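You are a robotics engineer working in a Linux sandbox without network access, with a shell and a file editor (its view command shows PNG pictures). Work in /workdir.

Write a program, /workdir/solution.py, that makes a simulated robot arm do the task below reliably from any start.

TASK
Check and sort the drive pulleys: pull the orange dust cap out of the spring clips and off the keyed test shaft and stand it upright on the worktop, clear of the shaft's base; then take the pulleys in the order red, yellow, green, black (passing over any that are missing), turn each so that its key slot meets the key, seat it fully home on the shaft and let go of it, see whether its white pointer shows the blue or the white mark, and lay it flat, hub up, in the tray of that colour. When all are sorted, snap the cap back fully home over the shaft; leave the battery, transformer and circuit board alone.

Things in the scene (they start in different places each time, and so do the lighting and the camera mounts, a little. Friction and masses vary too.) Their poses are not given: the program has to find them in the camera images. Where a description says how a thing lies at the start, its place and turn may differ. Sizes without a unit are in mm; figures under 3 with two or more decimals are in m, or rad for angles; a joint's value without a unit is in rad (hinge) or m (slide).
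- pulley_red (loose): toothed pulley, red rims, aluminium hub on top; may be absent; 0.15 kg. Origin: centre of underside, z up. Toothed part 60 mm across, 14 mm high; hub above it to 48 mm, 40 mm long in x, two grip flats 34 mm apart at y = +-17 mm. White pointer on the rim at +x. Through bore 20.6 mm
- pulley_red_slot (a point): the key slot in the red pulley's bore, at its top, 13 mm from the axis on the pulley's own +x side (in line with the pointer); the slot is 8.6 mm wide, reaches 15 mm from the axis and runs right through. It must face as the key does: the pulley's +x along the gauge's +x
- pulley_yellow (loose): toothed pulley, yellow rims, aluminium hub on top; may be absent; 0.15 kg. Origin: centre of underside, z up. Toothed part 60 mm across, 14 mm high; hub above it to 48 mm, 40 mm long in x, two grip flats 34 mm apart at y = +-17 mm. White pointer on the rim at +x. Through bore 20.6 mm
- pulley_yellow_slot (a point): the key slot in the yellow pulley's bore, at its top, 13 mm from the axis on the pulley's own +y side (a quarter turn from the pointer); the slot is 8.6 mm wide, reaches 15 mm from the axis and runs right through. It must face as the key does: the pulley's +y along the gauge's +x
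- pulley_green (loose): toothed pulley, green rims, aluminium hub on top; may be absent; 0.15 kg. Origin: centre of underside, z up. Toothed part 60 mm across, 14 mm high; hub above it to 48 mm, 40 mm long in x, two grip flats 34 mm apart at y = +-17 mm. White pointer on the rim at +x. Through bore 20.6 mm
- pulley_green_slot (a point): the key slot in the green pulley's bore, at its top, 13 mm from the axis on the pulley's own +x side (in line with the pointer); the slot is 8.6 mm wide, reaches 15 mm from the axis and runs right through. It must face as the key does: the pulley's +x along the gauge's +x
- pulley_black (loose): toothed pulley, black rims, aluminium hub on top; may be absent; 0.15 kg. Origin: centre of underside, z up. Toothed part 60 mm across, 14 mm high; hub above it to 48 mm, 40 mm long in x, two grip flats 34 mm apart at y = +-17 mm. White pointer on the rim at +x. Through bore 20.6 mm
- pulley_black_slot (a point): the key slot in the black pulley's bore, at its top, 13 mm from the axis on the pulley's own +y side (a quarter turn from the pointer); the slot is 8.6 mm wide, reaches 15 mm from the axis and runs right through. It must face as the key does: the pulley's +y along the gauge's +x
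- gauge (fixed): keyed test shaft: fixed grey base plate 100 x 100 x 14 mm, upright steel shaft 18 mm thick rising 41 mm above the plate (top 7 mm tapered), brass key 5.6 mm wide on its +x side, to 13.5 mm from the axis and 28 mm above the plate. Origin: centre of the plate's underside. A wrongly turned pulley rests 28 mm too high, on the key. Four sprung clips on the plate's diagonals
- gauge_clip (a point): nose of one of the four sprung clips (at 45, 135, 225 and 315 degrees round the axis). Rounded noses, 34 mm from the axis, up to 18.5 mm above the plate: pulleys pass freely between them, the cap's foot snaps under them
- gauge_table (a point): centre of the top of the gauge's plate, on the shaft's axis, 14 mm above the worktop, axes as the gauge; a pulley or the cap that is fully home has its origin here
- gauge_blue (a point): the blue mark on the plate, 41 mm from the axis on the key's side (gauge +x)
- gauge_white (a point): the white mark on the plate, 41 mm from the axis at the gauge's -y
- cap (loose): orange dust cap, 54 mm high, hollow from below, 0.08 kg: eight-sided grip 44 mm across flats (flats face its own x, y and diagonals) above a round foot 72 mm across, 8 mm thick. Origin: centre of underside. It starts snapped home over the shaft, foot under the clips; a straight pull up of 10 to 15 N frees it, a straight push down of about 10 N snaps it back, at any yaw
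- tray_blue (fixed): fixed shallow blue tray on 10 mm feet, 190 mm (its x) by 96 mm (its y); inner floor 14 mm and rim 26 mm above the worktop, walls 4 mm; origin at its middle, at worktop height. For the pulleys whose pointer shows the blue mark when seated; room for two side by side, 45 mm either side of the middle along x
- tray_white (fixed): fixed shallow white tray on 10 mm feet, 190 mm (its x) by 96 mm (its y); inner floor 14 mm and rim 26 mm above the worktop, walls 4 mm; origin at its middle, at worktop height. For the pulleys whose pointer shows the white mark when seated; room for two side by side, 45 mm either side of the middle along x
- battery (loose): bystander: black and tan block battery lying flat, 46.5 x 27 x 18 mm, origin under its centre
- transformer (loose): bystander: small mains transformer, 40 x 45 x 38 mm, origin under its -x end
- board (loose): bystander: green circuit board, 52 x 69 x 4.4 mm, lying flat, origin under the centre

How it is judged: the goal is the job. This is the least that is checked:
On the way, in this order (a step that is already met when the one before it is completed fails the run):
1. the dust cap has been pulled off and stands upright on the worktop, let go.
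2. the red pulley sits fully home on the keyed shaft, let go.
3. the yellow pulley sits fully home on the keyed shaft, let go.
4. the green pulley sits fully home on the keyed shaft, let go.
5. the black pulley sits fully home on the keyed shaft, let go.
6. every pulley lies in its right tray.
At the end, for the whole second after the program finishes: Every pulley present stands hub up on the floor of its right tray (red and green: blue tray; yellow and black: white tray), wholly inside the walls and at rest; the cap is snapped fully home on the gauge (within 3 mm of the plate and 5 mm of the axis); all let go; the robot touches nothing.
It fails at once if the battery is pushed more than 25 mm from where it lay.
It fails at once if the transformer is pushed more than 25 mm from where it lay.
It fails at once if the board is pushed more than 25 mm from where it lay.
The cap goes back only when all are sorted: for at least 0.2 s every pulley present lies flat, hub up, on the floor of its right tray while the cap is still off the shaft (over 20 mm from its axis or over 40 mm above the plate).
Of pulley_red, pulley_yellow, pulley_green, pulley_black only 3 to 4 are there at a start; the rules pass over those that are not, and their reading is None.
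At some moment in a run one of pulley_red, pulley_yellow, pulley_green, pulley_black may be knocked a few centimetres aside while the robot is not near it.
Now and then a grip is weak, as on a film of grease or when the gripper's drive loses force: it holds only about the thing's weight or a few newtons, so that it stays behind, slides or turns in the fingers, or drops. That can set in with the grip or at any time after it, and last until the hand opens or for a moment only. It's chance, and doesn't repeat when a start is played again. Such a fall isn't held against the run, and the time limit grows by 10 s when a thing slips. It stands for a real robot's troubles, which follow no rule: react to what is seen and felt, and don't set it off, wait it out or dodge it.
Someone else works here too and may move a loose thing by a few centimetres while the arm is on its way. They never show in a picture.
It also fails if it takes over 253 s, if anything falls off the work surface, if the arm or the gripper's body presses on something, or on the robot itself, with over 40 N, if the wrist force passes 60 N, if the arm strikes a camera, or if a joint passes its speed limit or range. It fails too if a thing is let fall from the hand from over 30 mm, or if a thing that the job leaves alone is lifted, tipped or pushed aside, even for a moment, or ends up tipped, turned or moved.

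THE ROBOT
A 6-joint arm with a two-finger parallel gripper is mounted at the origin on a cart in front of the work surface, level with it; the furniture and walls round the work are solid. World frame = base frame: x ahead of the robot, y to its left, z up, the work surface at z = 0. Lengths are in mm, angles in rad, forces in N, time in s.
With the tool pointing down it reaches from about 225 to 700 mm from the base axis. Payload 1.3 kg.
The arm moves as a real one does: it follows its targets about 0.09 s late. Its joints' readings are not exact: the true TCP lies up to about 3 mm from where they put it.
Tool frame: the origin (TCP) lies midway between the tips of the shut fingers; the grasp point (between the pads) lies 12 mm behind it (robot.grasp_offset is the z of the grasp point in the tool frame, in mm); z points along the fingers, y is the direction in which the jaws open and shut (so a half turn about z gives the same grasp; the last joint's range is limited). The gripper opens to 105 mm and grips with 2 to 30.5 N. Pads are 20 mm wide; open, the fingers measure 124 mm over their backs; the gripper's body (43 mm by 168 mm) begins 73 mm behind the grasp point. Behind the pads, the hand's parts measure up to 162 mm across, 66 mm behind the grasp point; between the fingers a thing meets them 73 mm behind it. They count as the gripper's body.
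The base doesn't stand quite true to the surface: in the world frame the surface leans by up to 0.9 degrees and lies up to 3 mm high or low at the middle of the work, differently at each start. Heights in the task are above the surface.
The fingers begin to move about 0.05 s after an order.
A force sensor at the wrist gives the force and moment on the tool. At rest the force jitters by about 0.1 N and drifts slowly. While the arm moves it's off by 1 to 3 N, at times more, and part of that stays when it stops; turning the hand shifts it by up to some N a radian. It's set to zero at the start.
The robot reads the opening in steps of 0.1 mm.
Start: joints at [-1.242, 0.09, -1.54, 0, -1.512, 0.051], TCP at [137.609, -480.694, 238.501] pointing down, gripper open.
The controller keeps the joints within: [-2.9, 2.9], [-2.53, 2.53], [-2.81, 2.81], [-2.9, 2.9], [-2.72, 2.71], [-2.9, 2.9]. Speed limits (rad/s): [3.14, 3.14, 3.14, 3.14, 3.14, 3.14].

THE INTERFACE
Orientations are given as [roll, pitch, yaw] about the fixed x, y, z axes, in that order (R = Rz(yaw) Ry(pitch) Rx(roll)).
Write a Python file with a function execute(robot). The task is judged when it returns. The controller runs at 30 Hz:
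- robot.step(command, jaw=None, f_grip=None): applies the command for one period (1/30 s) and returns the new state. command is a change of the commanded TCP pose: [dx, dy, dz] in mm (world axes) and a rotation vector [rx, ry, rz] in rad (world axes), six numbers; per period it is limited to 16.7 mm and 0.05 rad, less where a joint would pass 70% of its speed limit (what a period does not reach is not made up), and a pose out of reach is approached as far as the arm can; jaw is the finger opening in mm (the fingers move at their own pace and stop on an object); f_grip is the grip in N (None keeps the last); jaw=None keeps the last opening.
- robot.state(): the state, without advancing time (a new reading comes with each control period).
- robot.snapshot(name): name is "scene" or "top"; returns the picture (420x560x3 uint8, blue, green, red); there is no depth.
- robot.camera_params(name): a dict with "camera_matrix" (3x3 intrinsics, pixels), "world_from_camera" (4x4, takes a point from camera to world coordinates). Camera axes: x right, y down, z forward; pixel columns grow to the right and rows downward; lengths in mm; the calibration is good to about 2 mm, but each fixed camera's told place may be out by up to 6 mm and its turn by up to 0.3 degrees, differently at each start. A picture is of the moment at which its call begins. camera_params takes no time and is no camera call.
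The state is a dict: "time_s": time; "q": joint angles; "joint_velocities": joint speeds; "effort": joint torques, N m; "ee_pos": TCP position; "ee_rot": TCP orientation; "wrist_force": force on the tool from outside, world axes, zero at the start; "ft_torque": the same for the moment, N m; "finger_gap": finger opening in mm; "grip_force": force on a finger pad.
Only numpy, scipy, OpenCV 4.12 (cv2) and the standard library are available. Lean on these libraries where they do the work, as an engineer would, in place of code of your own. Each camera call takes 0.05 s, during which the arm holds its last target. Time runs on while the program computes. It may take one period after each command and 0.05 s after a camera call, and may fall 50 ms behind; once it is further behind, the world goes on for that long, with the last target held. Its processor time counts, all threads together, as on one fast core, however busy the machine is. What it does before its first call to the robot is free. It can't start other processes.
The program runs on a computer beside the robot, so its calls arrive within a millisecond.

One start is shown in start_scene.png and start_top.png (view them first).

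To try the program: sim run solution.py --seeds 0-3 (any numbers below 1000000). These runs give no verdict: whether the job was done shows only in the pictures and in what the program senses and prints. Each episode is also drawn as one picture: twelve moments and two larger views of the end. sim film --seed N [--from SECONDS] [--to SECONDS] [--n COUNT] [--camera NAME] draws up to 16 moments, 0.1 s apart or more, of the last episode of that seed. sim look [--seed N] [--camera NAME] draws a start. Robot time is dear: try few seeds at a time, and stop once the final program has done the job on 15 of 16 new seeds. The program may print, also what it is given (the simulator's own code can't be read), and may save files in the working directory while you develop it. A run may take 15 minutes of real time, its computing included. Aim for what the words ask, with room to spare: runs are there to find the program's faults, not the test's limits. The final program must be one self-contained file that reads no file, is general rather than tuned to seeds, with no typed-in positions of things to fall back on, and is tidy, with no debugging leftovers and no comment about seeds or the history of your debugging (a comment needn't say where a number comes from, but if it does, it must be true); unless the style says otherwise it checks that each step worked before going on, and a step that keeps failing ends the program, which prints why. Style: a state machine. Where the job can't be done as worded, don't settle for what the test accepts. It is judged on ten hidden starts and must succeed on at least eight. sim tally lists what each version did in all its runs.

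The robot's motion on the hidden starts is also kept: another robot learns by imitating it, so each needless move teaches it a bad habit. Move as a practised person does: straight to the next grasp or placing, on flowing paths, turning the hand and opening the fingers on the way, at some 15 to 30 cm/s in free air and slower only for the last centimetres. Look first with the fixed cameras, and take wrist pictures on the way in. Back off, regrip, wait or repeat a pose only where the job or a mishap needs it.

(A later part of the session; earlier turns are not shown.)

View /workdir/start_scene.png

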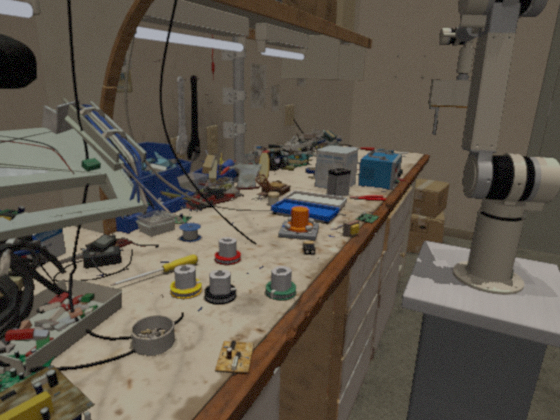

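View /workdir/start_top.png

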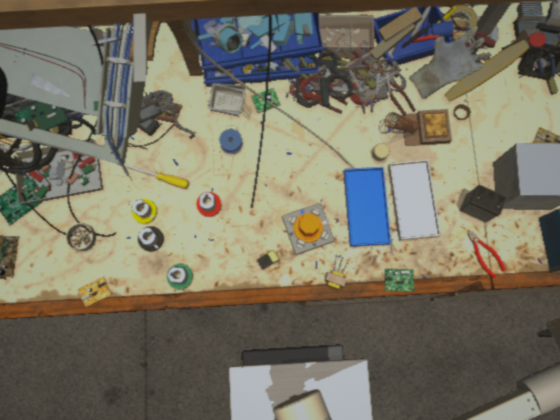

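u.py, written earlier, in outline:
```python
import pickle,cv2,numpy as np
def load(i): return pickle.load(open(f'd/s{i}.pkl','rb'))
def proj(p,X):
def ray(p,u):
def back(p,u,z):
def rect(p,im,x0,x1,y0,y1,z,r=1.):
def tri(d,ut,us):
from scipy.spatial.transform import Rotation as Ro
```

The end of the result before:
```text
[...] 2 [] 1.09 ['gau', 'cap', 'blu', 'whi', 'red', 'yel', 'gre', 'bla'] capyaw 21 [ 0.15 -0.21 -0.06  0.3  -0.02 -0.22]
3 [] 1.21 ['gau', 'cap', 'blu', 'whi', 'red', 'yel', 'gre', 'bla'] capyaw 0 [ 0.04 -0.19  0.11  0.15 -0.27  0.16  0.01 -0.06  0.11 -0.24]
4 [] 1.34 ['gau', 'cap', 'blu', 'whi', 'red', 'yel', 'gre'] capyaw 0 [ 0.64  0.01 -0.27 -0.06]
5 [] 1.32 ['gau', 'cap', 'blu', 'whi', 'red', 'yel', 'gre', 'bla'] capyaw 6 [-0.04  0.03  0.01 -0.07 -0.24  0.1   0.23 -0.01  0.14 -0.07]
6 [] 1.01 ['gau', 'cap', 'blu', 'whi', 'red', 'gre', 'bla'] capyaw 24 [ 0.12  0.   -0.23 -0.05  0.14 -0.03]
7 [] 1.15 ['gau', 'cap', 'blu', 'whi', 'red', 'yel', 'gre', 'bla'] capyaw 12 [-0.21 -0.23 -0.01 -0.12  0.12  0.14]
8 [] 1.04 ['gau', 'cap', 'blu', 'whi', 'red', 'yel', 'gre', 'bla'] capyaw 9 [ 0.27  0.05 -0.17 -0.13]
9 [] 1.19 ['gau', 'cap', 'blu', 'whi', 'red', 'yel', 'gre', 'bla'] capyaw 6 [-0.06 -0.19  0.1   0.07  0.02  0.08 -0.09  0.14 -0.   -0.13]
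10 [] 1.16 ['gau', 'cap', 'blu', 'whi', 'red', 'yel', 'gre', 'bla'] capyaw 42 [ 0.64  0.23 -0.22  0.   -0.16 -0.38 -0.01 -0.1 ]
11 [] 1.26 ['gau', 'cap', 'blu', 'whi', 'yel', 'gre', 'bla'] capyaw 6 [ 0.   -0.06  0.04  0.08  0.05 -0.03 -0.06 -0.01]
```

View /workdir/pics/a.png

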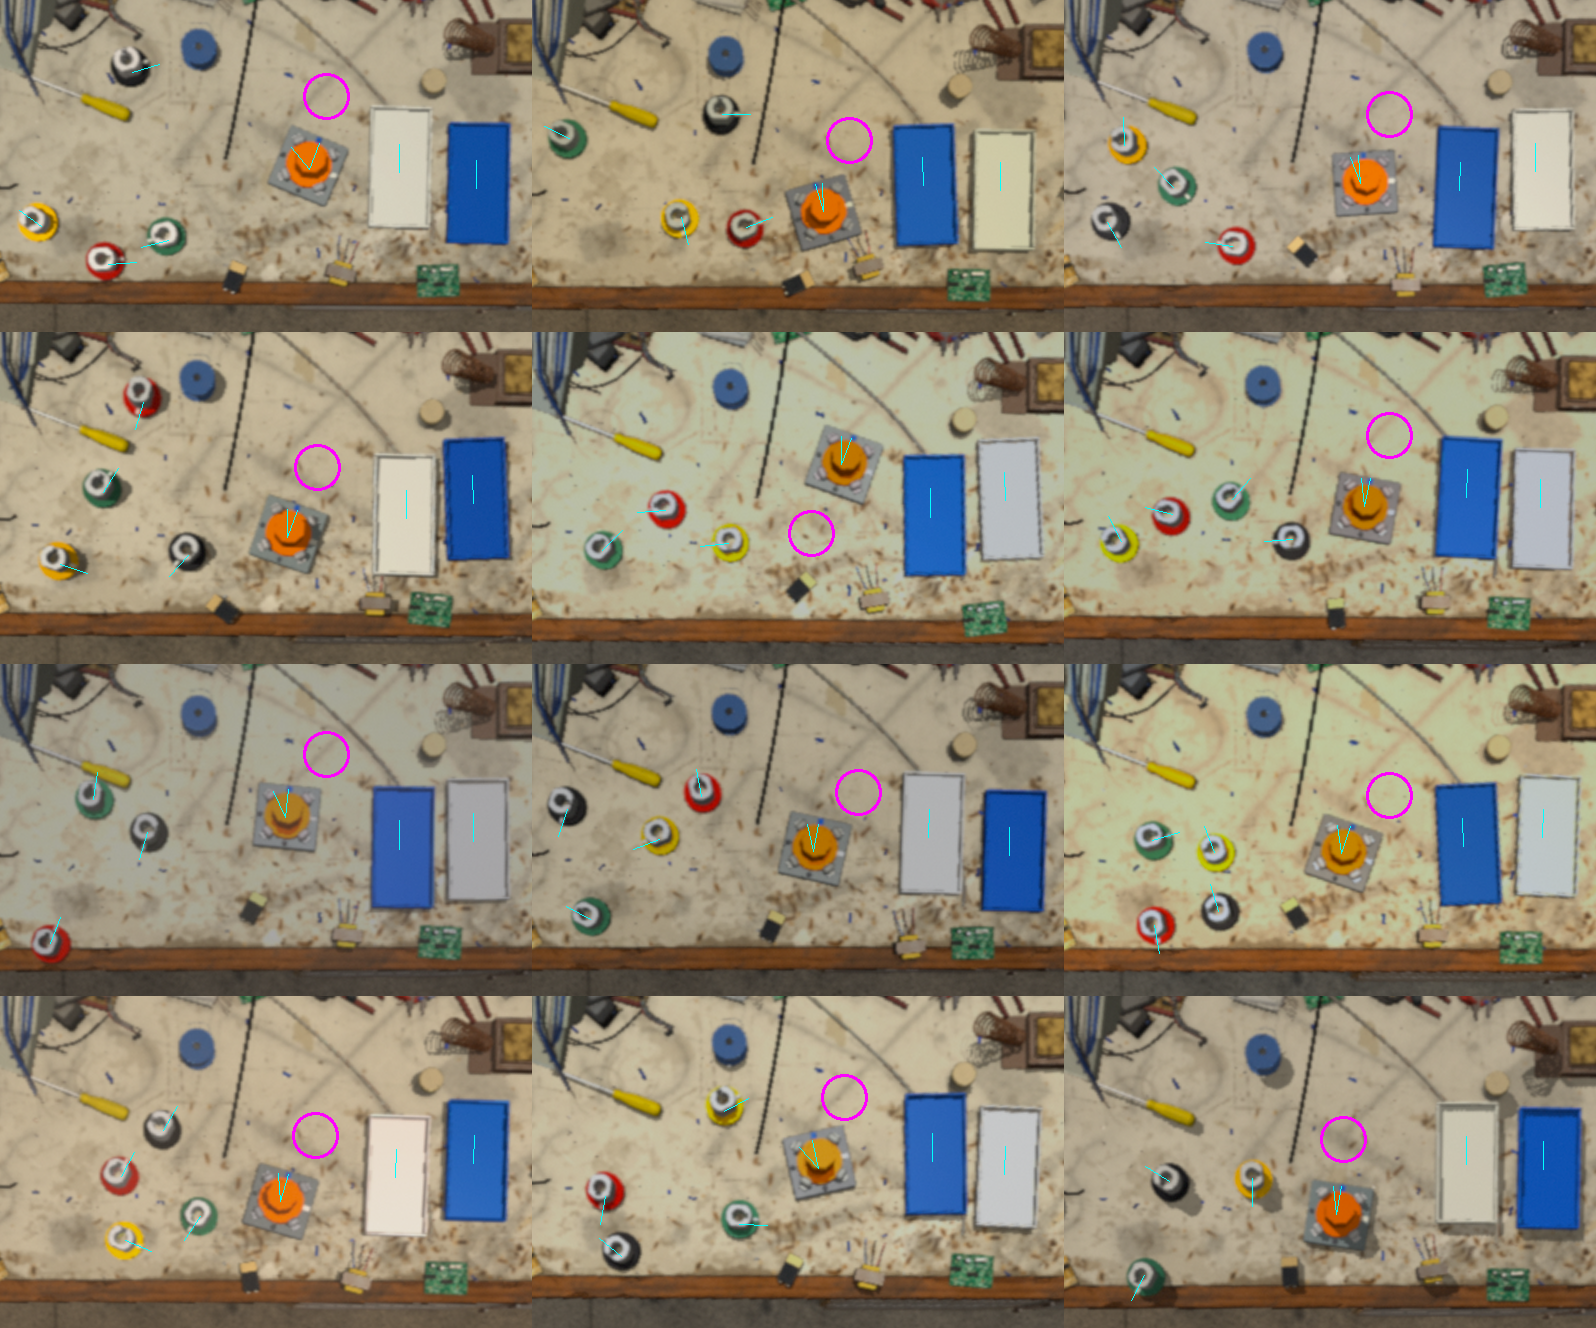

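```bash
cd /workdir; cat > p3.py <<'E'
# ---------------------------------------------------------------- moving the arm

PERIOD = 1 / 30
LAG = 0.09
SPEED, CLIMB, ACCEL, BRAKE = 280.0, 200.0, 1100.0, 600.0
SPIN, SPIN_ACCEL, SPIN_BRAKE = 1.4, 6.0, 3.5
LAST_JOINT_RANGE = 2.84


class Mishap(Exception):
    """Something went wrong that a fresh look and another try may mend."""


class GiveUp(Exception):
    """The job can't be finished."""


def braking(distance, brake, gain=10.0):
    """The speed from which the distance left is covered with a soft stop."""
    return np.sign(distance) * (np.sqrt(2 * brake * abs(distance) + (brake / gain) ** 2) - brake / gain)


def bearing(point):
    """The first joint's angle with the tool pointing down over this point."""
    return np.arctan2(point[1], point[0]) + np.arcsin((WRIST_OFFSET - SHOULDER_OFFSET) / np.hypot(*point[:2]))


def within_range(point, yaw):
    return abs(bearing(point) - yaw) < LAST_JOINT_RANGE


class Arm:
    """Smooth, force-watching moves of the downward-pointing hand."""

    def __init__(self, robot):
        self.robot, self.state = robot, robot.state()
        self.target = np.array(self.state["ee_pos"], float)
        self.yaw = float(self.state["ee_rot"][2])
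        self.lean, self.wanted_lean = np.zeros(3), np.zeros(3)
        self.velocity, self.spin = np.zeros(3), 0.0
        self.trim = np.zeros(3)      # added to the target, against the joints' friction
        self.history = deque([(self.state["time_s"], *self.target)], maxlen=8)
        self.forces = deque([np.zeros(3)], maxlen=8)
        self.jaw, self.grip = None, None
        self.held_width = None

    @property
    def tcp(self):
        return np.array(self.state["ee_pos"], float)

    @property
    def gap(self):
        return self.state["finger_gap"]

    def force(self, count=1):
        return np.mean(list(self.forces)[-count:], axis=0)

    def step(self, velocity=(0, 0, 0), spin=0.0, jump=(0, 0, 0), trimming=False):
        self.velocity = self.velocity + limit(np.asarray(velocity) - self.velocity, ACCEL * PERIOD)
        self.spin += np.clip(spin - self.spin, -SPIN_ACCEL * PERIOD, SPIN_ACCEL * PERIOD)
        move = self.velocity * PERIOD + jump
        self.target = self.target + move
        if trimming:
            times, *track = np.array(self.history).T
            due = np.array([np.interp(self.state["time_s"] - LAG, times, axis) for axis in track])
            trim = limit(self.trim + 0.2 * (due - self.tcp) * (1, 1, 0), 4.0)
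            move, self.trim = move + trim - self.trim, trim
        before = turn(self.lean) @ turn(self.yaw * Z)
        self.yaw += self.spin * PERIOD
        self.lean = self.lean + limit(0.2 * (self.wanted_lean - self.lean), 0.015)
        rotation = cv2.Rodrigues(turn(self.lean) @ turn(self.yaw * Z) @ before.T)[0].ravel()
        self.state = self.robot.step(np.r_[move, rotation], jaw=self.jaw, f_grip=self.grip)
        self.history.append((self.state["time_s"], *self.target))
        self.forces.append(np.array(self.state["wrist_force"], float))
        if self.held_width and self.gap < self.held_width - 6:
            self.held_width = None
            raise Mishap("it slipped out of the fingers")

    def halt(self):
        while self.velocity.any() or self.spin:
            self.step()

    def wait(self, seconds):
        for _ in range(round(seconds / PERIOD)):
            self.step()

    def travel(self, goal, yaw, cruise, leave=-np.inf, looks=()):
        """Arc over to goal(): up past the height leave, across at the height cruise, and down.

        looks are (distance, action) pairs, run as the goal comes that near. The hand is still
        sinking when this returns.
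        """
        looks, start, span = list(looks), self.target[2], None
        while True:
            end = goal()
            way, twist = (end - self.target)[:2], yaw - self.yaw
            distance = np.linalg.norm(way)
            left = distance + 50 * abs(twist)
            span = span or left + 1
            if looks and left < looks[0][0]:
                looks.pop(0)[1]()
            elif left < 2.0 and abs(self.target[2] - end[2]) < 8:
                return
            ceiling = cruise + max(start - cruise, 0) * min(left / span, 1)
            climb = braking(min(ceiling, end[2] + 1.2 * left) - self.target[2], BRAKE, 7.0)
            clear = np.clip((self.target[2] - leave) / 12, 0, 1) if leave > -np.inf else 1
            if clear == 1:
                leave = -np.inf
            else:
                climb = max(climb, braking(max(cruise, leave + 15) - self.target[2], BRAKE, 7.0))
            duration = max(distance / SPEED, abs(twist) / SPIN, 1e-3)
            speed = clear * min(distance / duration, braking(distance, BRAKE))
            spin = clear * np.sign(twist) * min(abs(twist) / duration, braking(abs(twist), SPIN_BRAKE))
            self.step(np.r_[speed * way / max(distance, 1e-6), np.clip(climb, -CLIMB, CLIMB)], spin,
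                      trimming=left < 15)
            if np.linalg.norm(self.force(2) - self.forces[0]) > 14:
                raise Mishap("the hand met something on its way")

    def slide(self, xy, z, speed, stop_force, zero=None, yaw=None, end_speed=0.0, yielding=False):
        """Go straight up or down to z over xy. Returns True if stopped by stop_force first.

        A yielding hand gives way to sideways forces, and xy is changed in place to match.
        """
        zero = self.force(6) if zero is None else zero
        yaw = self.yaw if yaw is None else yaw
        sense = np.sign(z - self.target[2])
        while sense * (z - self.target[2]) > 0.3:
            felt = self.force() - zero
            if -sense * felt[2] > stop_force:
                return True
            sideways = felt[:2] - limit(felt[:2], 1.5)
            if yielding:
                xy += limit(0.05 * sideways, 0.5)
            rate = min(speed, np.hypot(end_speed, braking(abs(z - self.target[2]), BRAKE)))
            self.step(np.r_[limit(10 * (xy - self.target[:2]), 60), sense * rate], 10 * (yaw - self.yaw),
                      trimming=not sideways.any())
        return False

    def ease_off(self, press=0.0):
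        """Stop at once, and take the target back to where the hand really is."""
        self.velocity = np.zeros(3)
        self.step(jump=(0, 0, self.tcp[2] - press - self.target[2]))

    def close(self, grip, yielding=False):
        """Shut the fingers on what is between them; a yielding hand centres itself on it."""
        zero, gaps = self.force(4), deque(maxlen=4)
        self.jaw, self.grip = 0.0, grip
        axis = heading(self.yaw + np.pi / 2)
        for count in range(45):
            push = (self.force() - zero) @ axis
            push -= np.clip(push, -1.5, 1.5)
            self.step(jump=axis * np.clip(0.05 * push, -0.8, 0.8) if yielding else (0, 0, 0))
            gaps.append(self.gap)
            if count > 5 and np.ptp(gaps) < 0.25 and not (yielding and abs(push) > 0.5):
                break

    def open(self, width):
        self.held_width, self.jaw = None, width
        for _ in range(30):
            self.step()
            if self.gap > width - 6:
                return
        raise GiveUp("the fingers don't open")


E
cat > p4.py <<'E'
def execute(robot):
    eyes, arm = Eyes(robot), Arm(robot)
    L = lambda *a: print('%.1f' % arm.state['time_s'], *a)
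    print(eyes.survey())
    arm.wanted_lean = eyes.lean()
    yaw = arm.yaw + wrap(eyes.things['cap'].yaw - arm.yaw, np.pi / 4)
    arm.jaw = 68
    arm.travel(lambda: eyes.place('cap') + 70 * Z, yaw, 100, looks=[(230, eyes.sight_wrist), (90, eyes.sight_wrist), (40, eyes.sight_fingers),(12, eyes.sight_wrist),(5, eyes.sight_fingers)])
    arm.wanted_lean = eyes.lean()
    p = eyes.place('cap'); xy = p[:2].copy()
    L('down', arm.slide(xy, p[2] + 27, 130, 8, yaw=yaw), p, arm.tcp)
    arm.close(30, True); L('closed', arm.gap, arm.tcp - p, arm.state['grip_force'])
    xy = arm.target[:2].copy(); z0 = arm.tcp[2]; zero = arm.force(4)
    L('pull', arm.slide(xy, z0 + 20, 45, 30, zero, end_speed=45, yielding=True), arm.tcp - p)
    b = eyes.on_worktop(eyes.free_berth())
    arm.travel(lambda: b + (27 + 25) * Z, yaw, p[2] + 27 + 62, p[2] + 27 + 45, looks=[(80, lambda: eyes.seen_in_hand('cap', -27 * Z, np.eye(3)))])
    def down(b, h):
        xy = b[:2].copy()
        r = arm.slide(xy, b[2] + h + 6, 100, 6, end_speed=25) or arm.slide(xy, b[2] + h - 5, 25, 3)
        arm.ease_off(); L('set', r, arm.tcp - b - h * Z)
    down(b, 27); arm.open(68); eyes.put('cap', b, yaw, 0)
    count = {'blue': 0, 'white': 0}
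    for c in COLOURS[:2]:
        p = eyes.place(c); th = eyes.things[c].yaw; g = eyes.things['gauge'].yaw - SLOT_ANGLE[c]; G = eyes.place('gauge')
        o = [(abs(a - arm.yaw) + abs(b - a), a, b) for k in range(-3, 4) for m in (-1, 0, 1) for a, b in [(th + k * np.pi, g + k * np.pi + m * 2 * np.pi)] if within_range(p, a) and within_range(G, b)]
        _, a, b = min(o); arm.jaw = 56 if c != 'red' else 68
        arm.travel(lambda: eyes.place(c) + 62 * Z, a, 98, arm.target[2] + 25, looks=[(100, eyes.sight_wrist), (35, lambda: eyes.offset_from_side(c)), (10, eyes.sight_fingers)])
        arm.jaw = 56; p = eyes.place(c)
        L('down', arm.slide(p[:2].copy(), p[2] + 22, 130, 8, yaw=a))
        arm.close(30); L('closed', arm.gap, arm.tcp - p); h = arm.tcp[2] - p[2]
        rel = turn((th - a) * Z)
        arm.travel(lambda: eyes.place('gauge') + (55 + 12 + h) * Z, b, G[2] + 78 + h, p[2] + h + 20, looks=[(100, lambda: eyes.seen_in_hand(c, -h * Z, rel)), (10, lambda: eyes.seen_in_hand(c, -h * Z, rel))])
        G = eyes.place('gauge'); xy = G[:2].copy(); zero = arm.force(6)
        r = arm.slide(xy, G[2] + 14 + 22 + h, 35, 6, zero, yaw=b, end_speed=35, yielding=True) or arm.slide(xy, G[2] + 14 + 5 + h, 70, 8, zero, end_speed=25, yielding=True) or arm.slide(xy, G[2] + 14 - 5 + h, 25, 4, zero, yielding=True)
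        arm.ease_off(); L('seat', r, arm.tcp - G - (14 + h) * Z, xy - G[:2])
        arm.open(50); eyes.put(c, G, g, 14); arm.wait(.2); eyes.read_mark(c); robot.snapshot('top')
        arm.close(30, True); L('closed', arm.gap, arm.tcp - G); h = arm.tcp[2] - G[2] - 14
        xy = arm.target[:2].copy(); arm.slide(xy, G[2] + 50 + h, 120, 15, end_speed=120, yielding=True)
        t = 'blue' if c in ('red', 'green') else 'white'
        T = eyes.place(t + ' tray') + 14 * Z + 45 * (2 * count[t] - 1) * heading(eyes.things[t + ' tray'].yaw); count[t] += 1
        arm.travel(lambda: T + (24 + h) * Z, b, G[2] + 78 + h, G[2] + 58 + h)
        down(T, h); arm.open(56); eyes.put(c, T, g, 14)
    p = eyes.place('cap'); arm.jaw = 68; L(eyes.refresh('cap'), eyes.place('cap') - p); p = eyes.place('cap')
    yaw = arm.yaw + wrap(eyes.things['cap'].yaw - arm.yaw, np.pi / 4)
    arm.travel(lambda: p + 70 * Z, yaw, 100, arm.target[2] + 25, looks=[(35, lambda: eyes.offset_from_side('cap'))])
    arm.slide(p[:2].copy(), p[2] + 27, 130, 8, yaw=yaw); arm.close(30); L('closed', arm.gap); h = arm.tcp[2] - p[2]
    arm.travel(lambda: G + (55 + 12 + h) * Z, yaw, G[2] + 75 + h, p[2] + h + 25, looks=[(10, lambda: eyes.seen_in_hand('cap', -h * Z, np.eye(3)))])
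    xy = G[:2].copy(); zero = arm.force(6)
    r = arm.slide(xy, G[2] + 14 + 20 + h, 60, 8, zero, end_speed=30, yielding=True) or arm.slide(xy, G[2] + 14 - 6 + h, 30, 24, zero, yielding=True)
    arm.ease_off(); L('snap', r, arm.tcp - G - (14 + h) * Z); arm.open(68)
    arm.slide(xy, G[2] + 110, 200, 20); arm.halt()
    print(eyes.errors.round(1))
    tp,sp,h=(np.array(c) for c in zip(*eyes.pairs));print((eyes.scene.project(eyes.over_plane(eyes.top,eyes.plane,tp,h))-sp).ravel().round(1))
    for n,cam in(('top',eyes.top),('scene',eyes.scene)): print(n,np.array([cam.project(p)-u for p,u in eyes.landmarks[n]]).ravel().round(1))
E
cat > wrap.py <<'E'

_execute = execute
def execute(robot):
    import pickle, os
    np.set_printoptions(precision=2, suppress=True, linewidth=170)
    log, shots = [], []
    class W:
        grasp_offset = robot.grasp_offset
        state = staticmethod(robot.state); camera_params = staticmethod(robot.camera_params)
        def step(self, c, jaw=None, f_grip=None):
            s = robot.step(c, jaw=jaw, f_grip=f_grip); log.append((np.array(c), jaw, s)); return s
        def snapshot(self, n):
            s = robot.state(); im = robot.snapshot(n); shots.append((n, s, im)); return im
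    try:
        _execute(W())
    finally:
        os.makedirs('/workdir/L', exist_ok=True)
        cp = {n: robot.camera_params(n) for n in ('top', 'scene')}
        key = '%.0f_%.0f_%.0f' % tuple(cp['top']['world_from_camera'][:3, 3])
        print('log', key)
        pickle.dump((log, shots, cp), open('/workdir/L/%s.pkl' % key, 'wb'))
E
cat > pl.py <<'E'
from u import *
import sys
log,shots,cp=pickle.load(open(f'L/{sys.argv[1]}.pkl','rb'))
t=np.array([l[2]['time_s'] for l in log]);g=lambda k:np.array([l[2][k] for l in log]);P=g('ee_pos');C=np.cumsum([l[0][:3] for l in log],0)+[137.609,-480.694,238.501]
E=P-np.c_[tuple(np.interp(t-.09,t,C[:,k]) for k in range(3))];V=np.linalg.norm(np.gradient(P,t,axis=0),axis=1)
a,b=(float(x) for x in sys.argv[2:4]) if len(sys.argv)>2 else (0,999);m=(t>a)&(t<b)
plot([('z',P[m,2]),('speed',V[m]),('err',E[m].clip(-8,8)),('F',g('wrist_force')[m]),('M',g('ft_torque')[m]),('gap,grip',np.c_[g('finger_gap'),g('grip_force')][m])],t=t[m],H=230)
E
cat p1.py p2.py p3.py p4.py wrap.py > dev.py; sim run dev.py --seeds 0
```

```text
seed 0: ran (38.81 s, 0.26 s of it while the program computed)
  peaks (forces smoothed over 0.04 s; joint_speed as a share of its limit): {'wrist_N': 19.12, 'joint_speed': 0.47}
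  printed:
    []
       wrist [2.34 0.6 ] 0.1
       wrist [ 0.02 -0.08] 0.11
       fingers [ 0.65 -0.59] 0.14
       wrist [ 0.09 -0.45] 0.13
       fingers [ 0.33 -0.58] 0.17
    4.0 down False [509.72 -40.81  12.38] [509.29 -40.75  39.99]
    4.3 closed 43.9 [ 0.33  0.03 27.54] 29.931925800083263
    4.7 pull False [ 2.8  -0.01 46.2 ]
       hand cap [-0.26  0.38] [-0.7 -0.6] 0.026 0.15
    6.9 set True [-0.28  0.76  0.83]
       wrist [-0.5  -0.81] 0.13
       side red [-0.   0.3] 0.07
       fingers [-0.25 -0.92] 0.39
    10.3 down False
    10.6 closed 33.9 [ 0.07  0.41 23.42]
       hand red [-0.05  0.11] [ 0.1 -0.2] -0.02 0.26
       hand red [0.26 0.44] [-0.6 -0.8] 0.016 0.15
    14.3 seat True [ 0.7  -0.64  1.43] [ 0.01 -0.02]
       seated red [0.   0.04] 0.49 [np.float64(124.5), np.float64(127.0)]
    15.6 closed 33.9 [-0.49 -0.22 39.35]
    18.5 set True [ 0.39 -0.48 -0.13]
       wrist [-0.39 -0.77] 0.14
       side yellow [-0.1  0.2] 0.1
       fingers [ 0.48 -1.1 ] 0.22
    22.8 down False
    23.1 closed 33.9 [ 0.85  1.31 23.05]
       hand yellow [0.12 0.49] [-0.1 -0.9] 0.025 0.22
       hand yellow [-0.06  0.27] [-0.2 -0.5] -0.003 0.28
    27.6 seat True [ 0.93 -0.67  1.02] [ 0.01 -0.01]
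       seated yellow [-0.72  0.13] 0.55 [np.float64(126.8), np.float64(127.5)]
    28.3 closed 33.9 [-0.51 -0.44 38.46]
    30.7 set True [ 0.14 -0.24  0.03]
    30.9 True [0. 0. 0.]
       side cap [0.2 1. ] 0.06
    33.5 closed 43.8
       hand cap [-0.23  0.13] [-0.5 -0.1] 0.034 0.14
    36.4 snap False [-0.96  0.15 -0.32]
    [-1.  -0.1 -1.1  0.2  0.   1.1  0.8  1.2 -0.9 -0.6  0.2  1.3 -0.7 -0.5  1.2]
    [-0.  -0.1  0.   0.1  0.1  0.1  0.  -0.2  0.1 -0. ]
    top [-0.  -0.1 -0.  -0.2 -0.1  0.1  0.1  0.3  0.3  0.5]
    scene [-0.3 -0.3 -0.3  0.1 -0.1  0.3]
    log 234_46_1351
seed 0 drawn, picture: /workdir/pics/film_14_0.png
1 run
```

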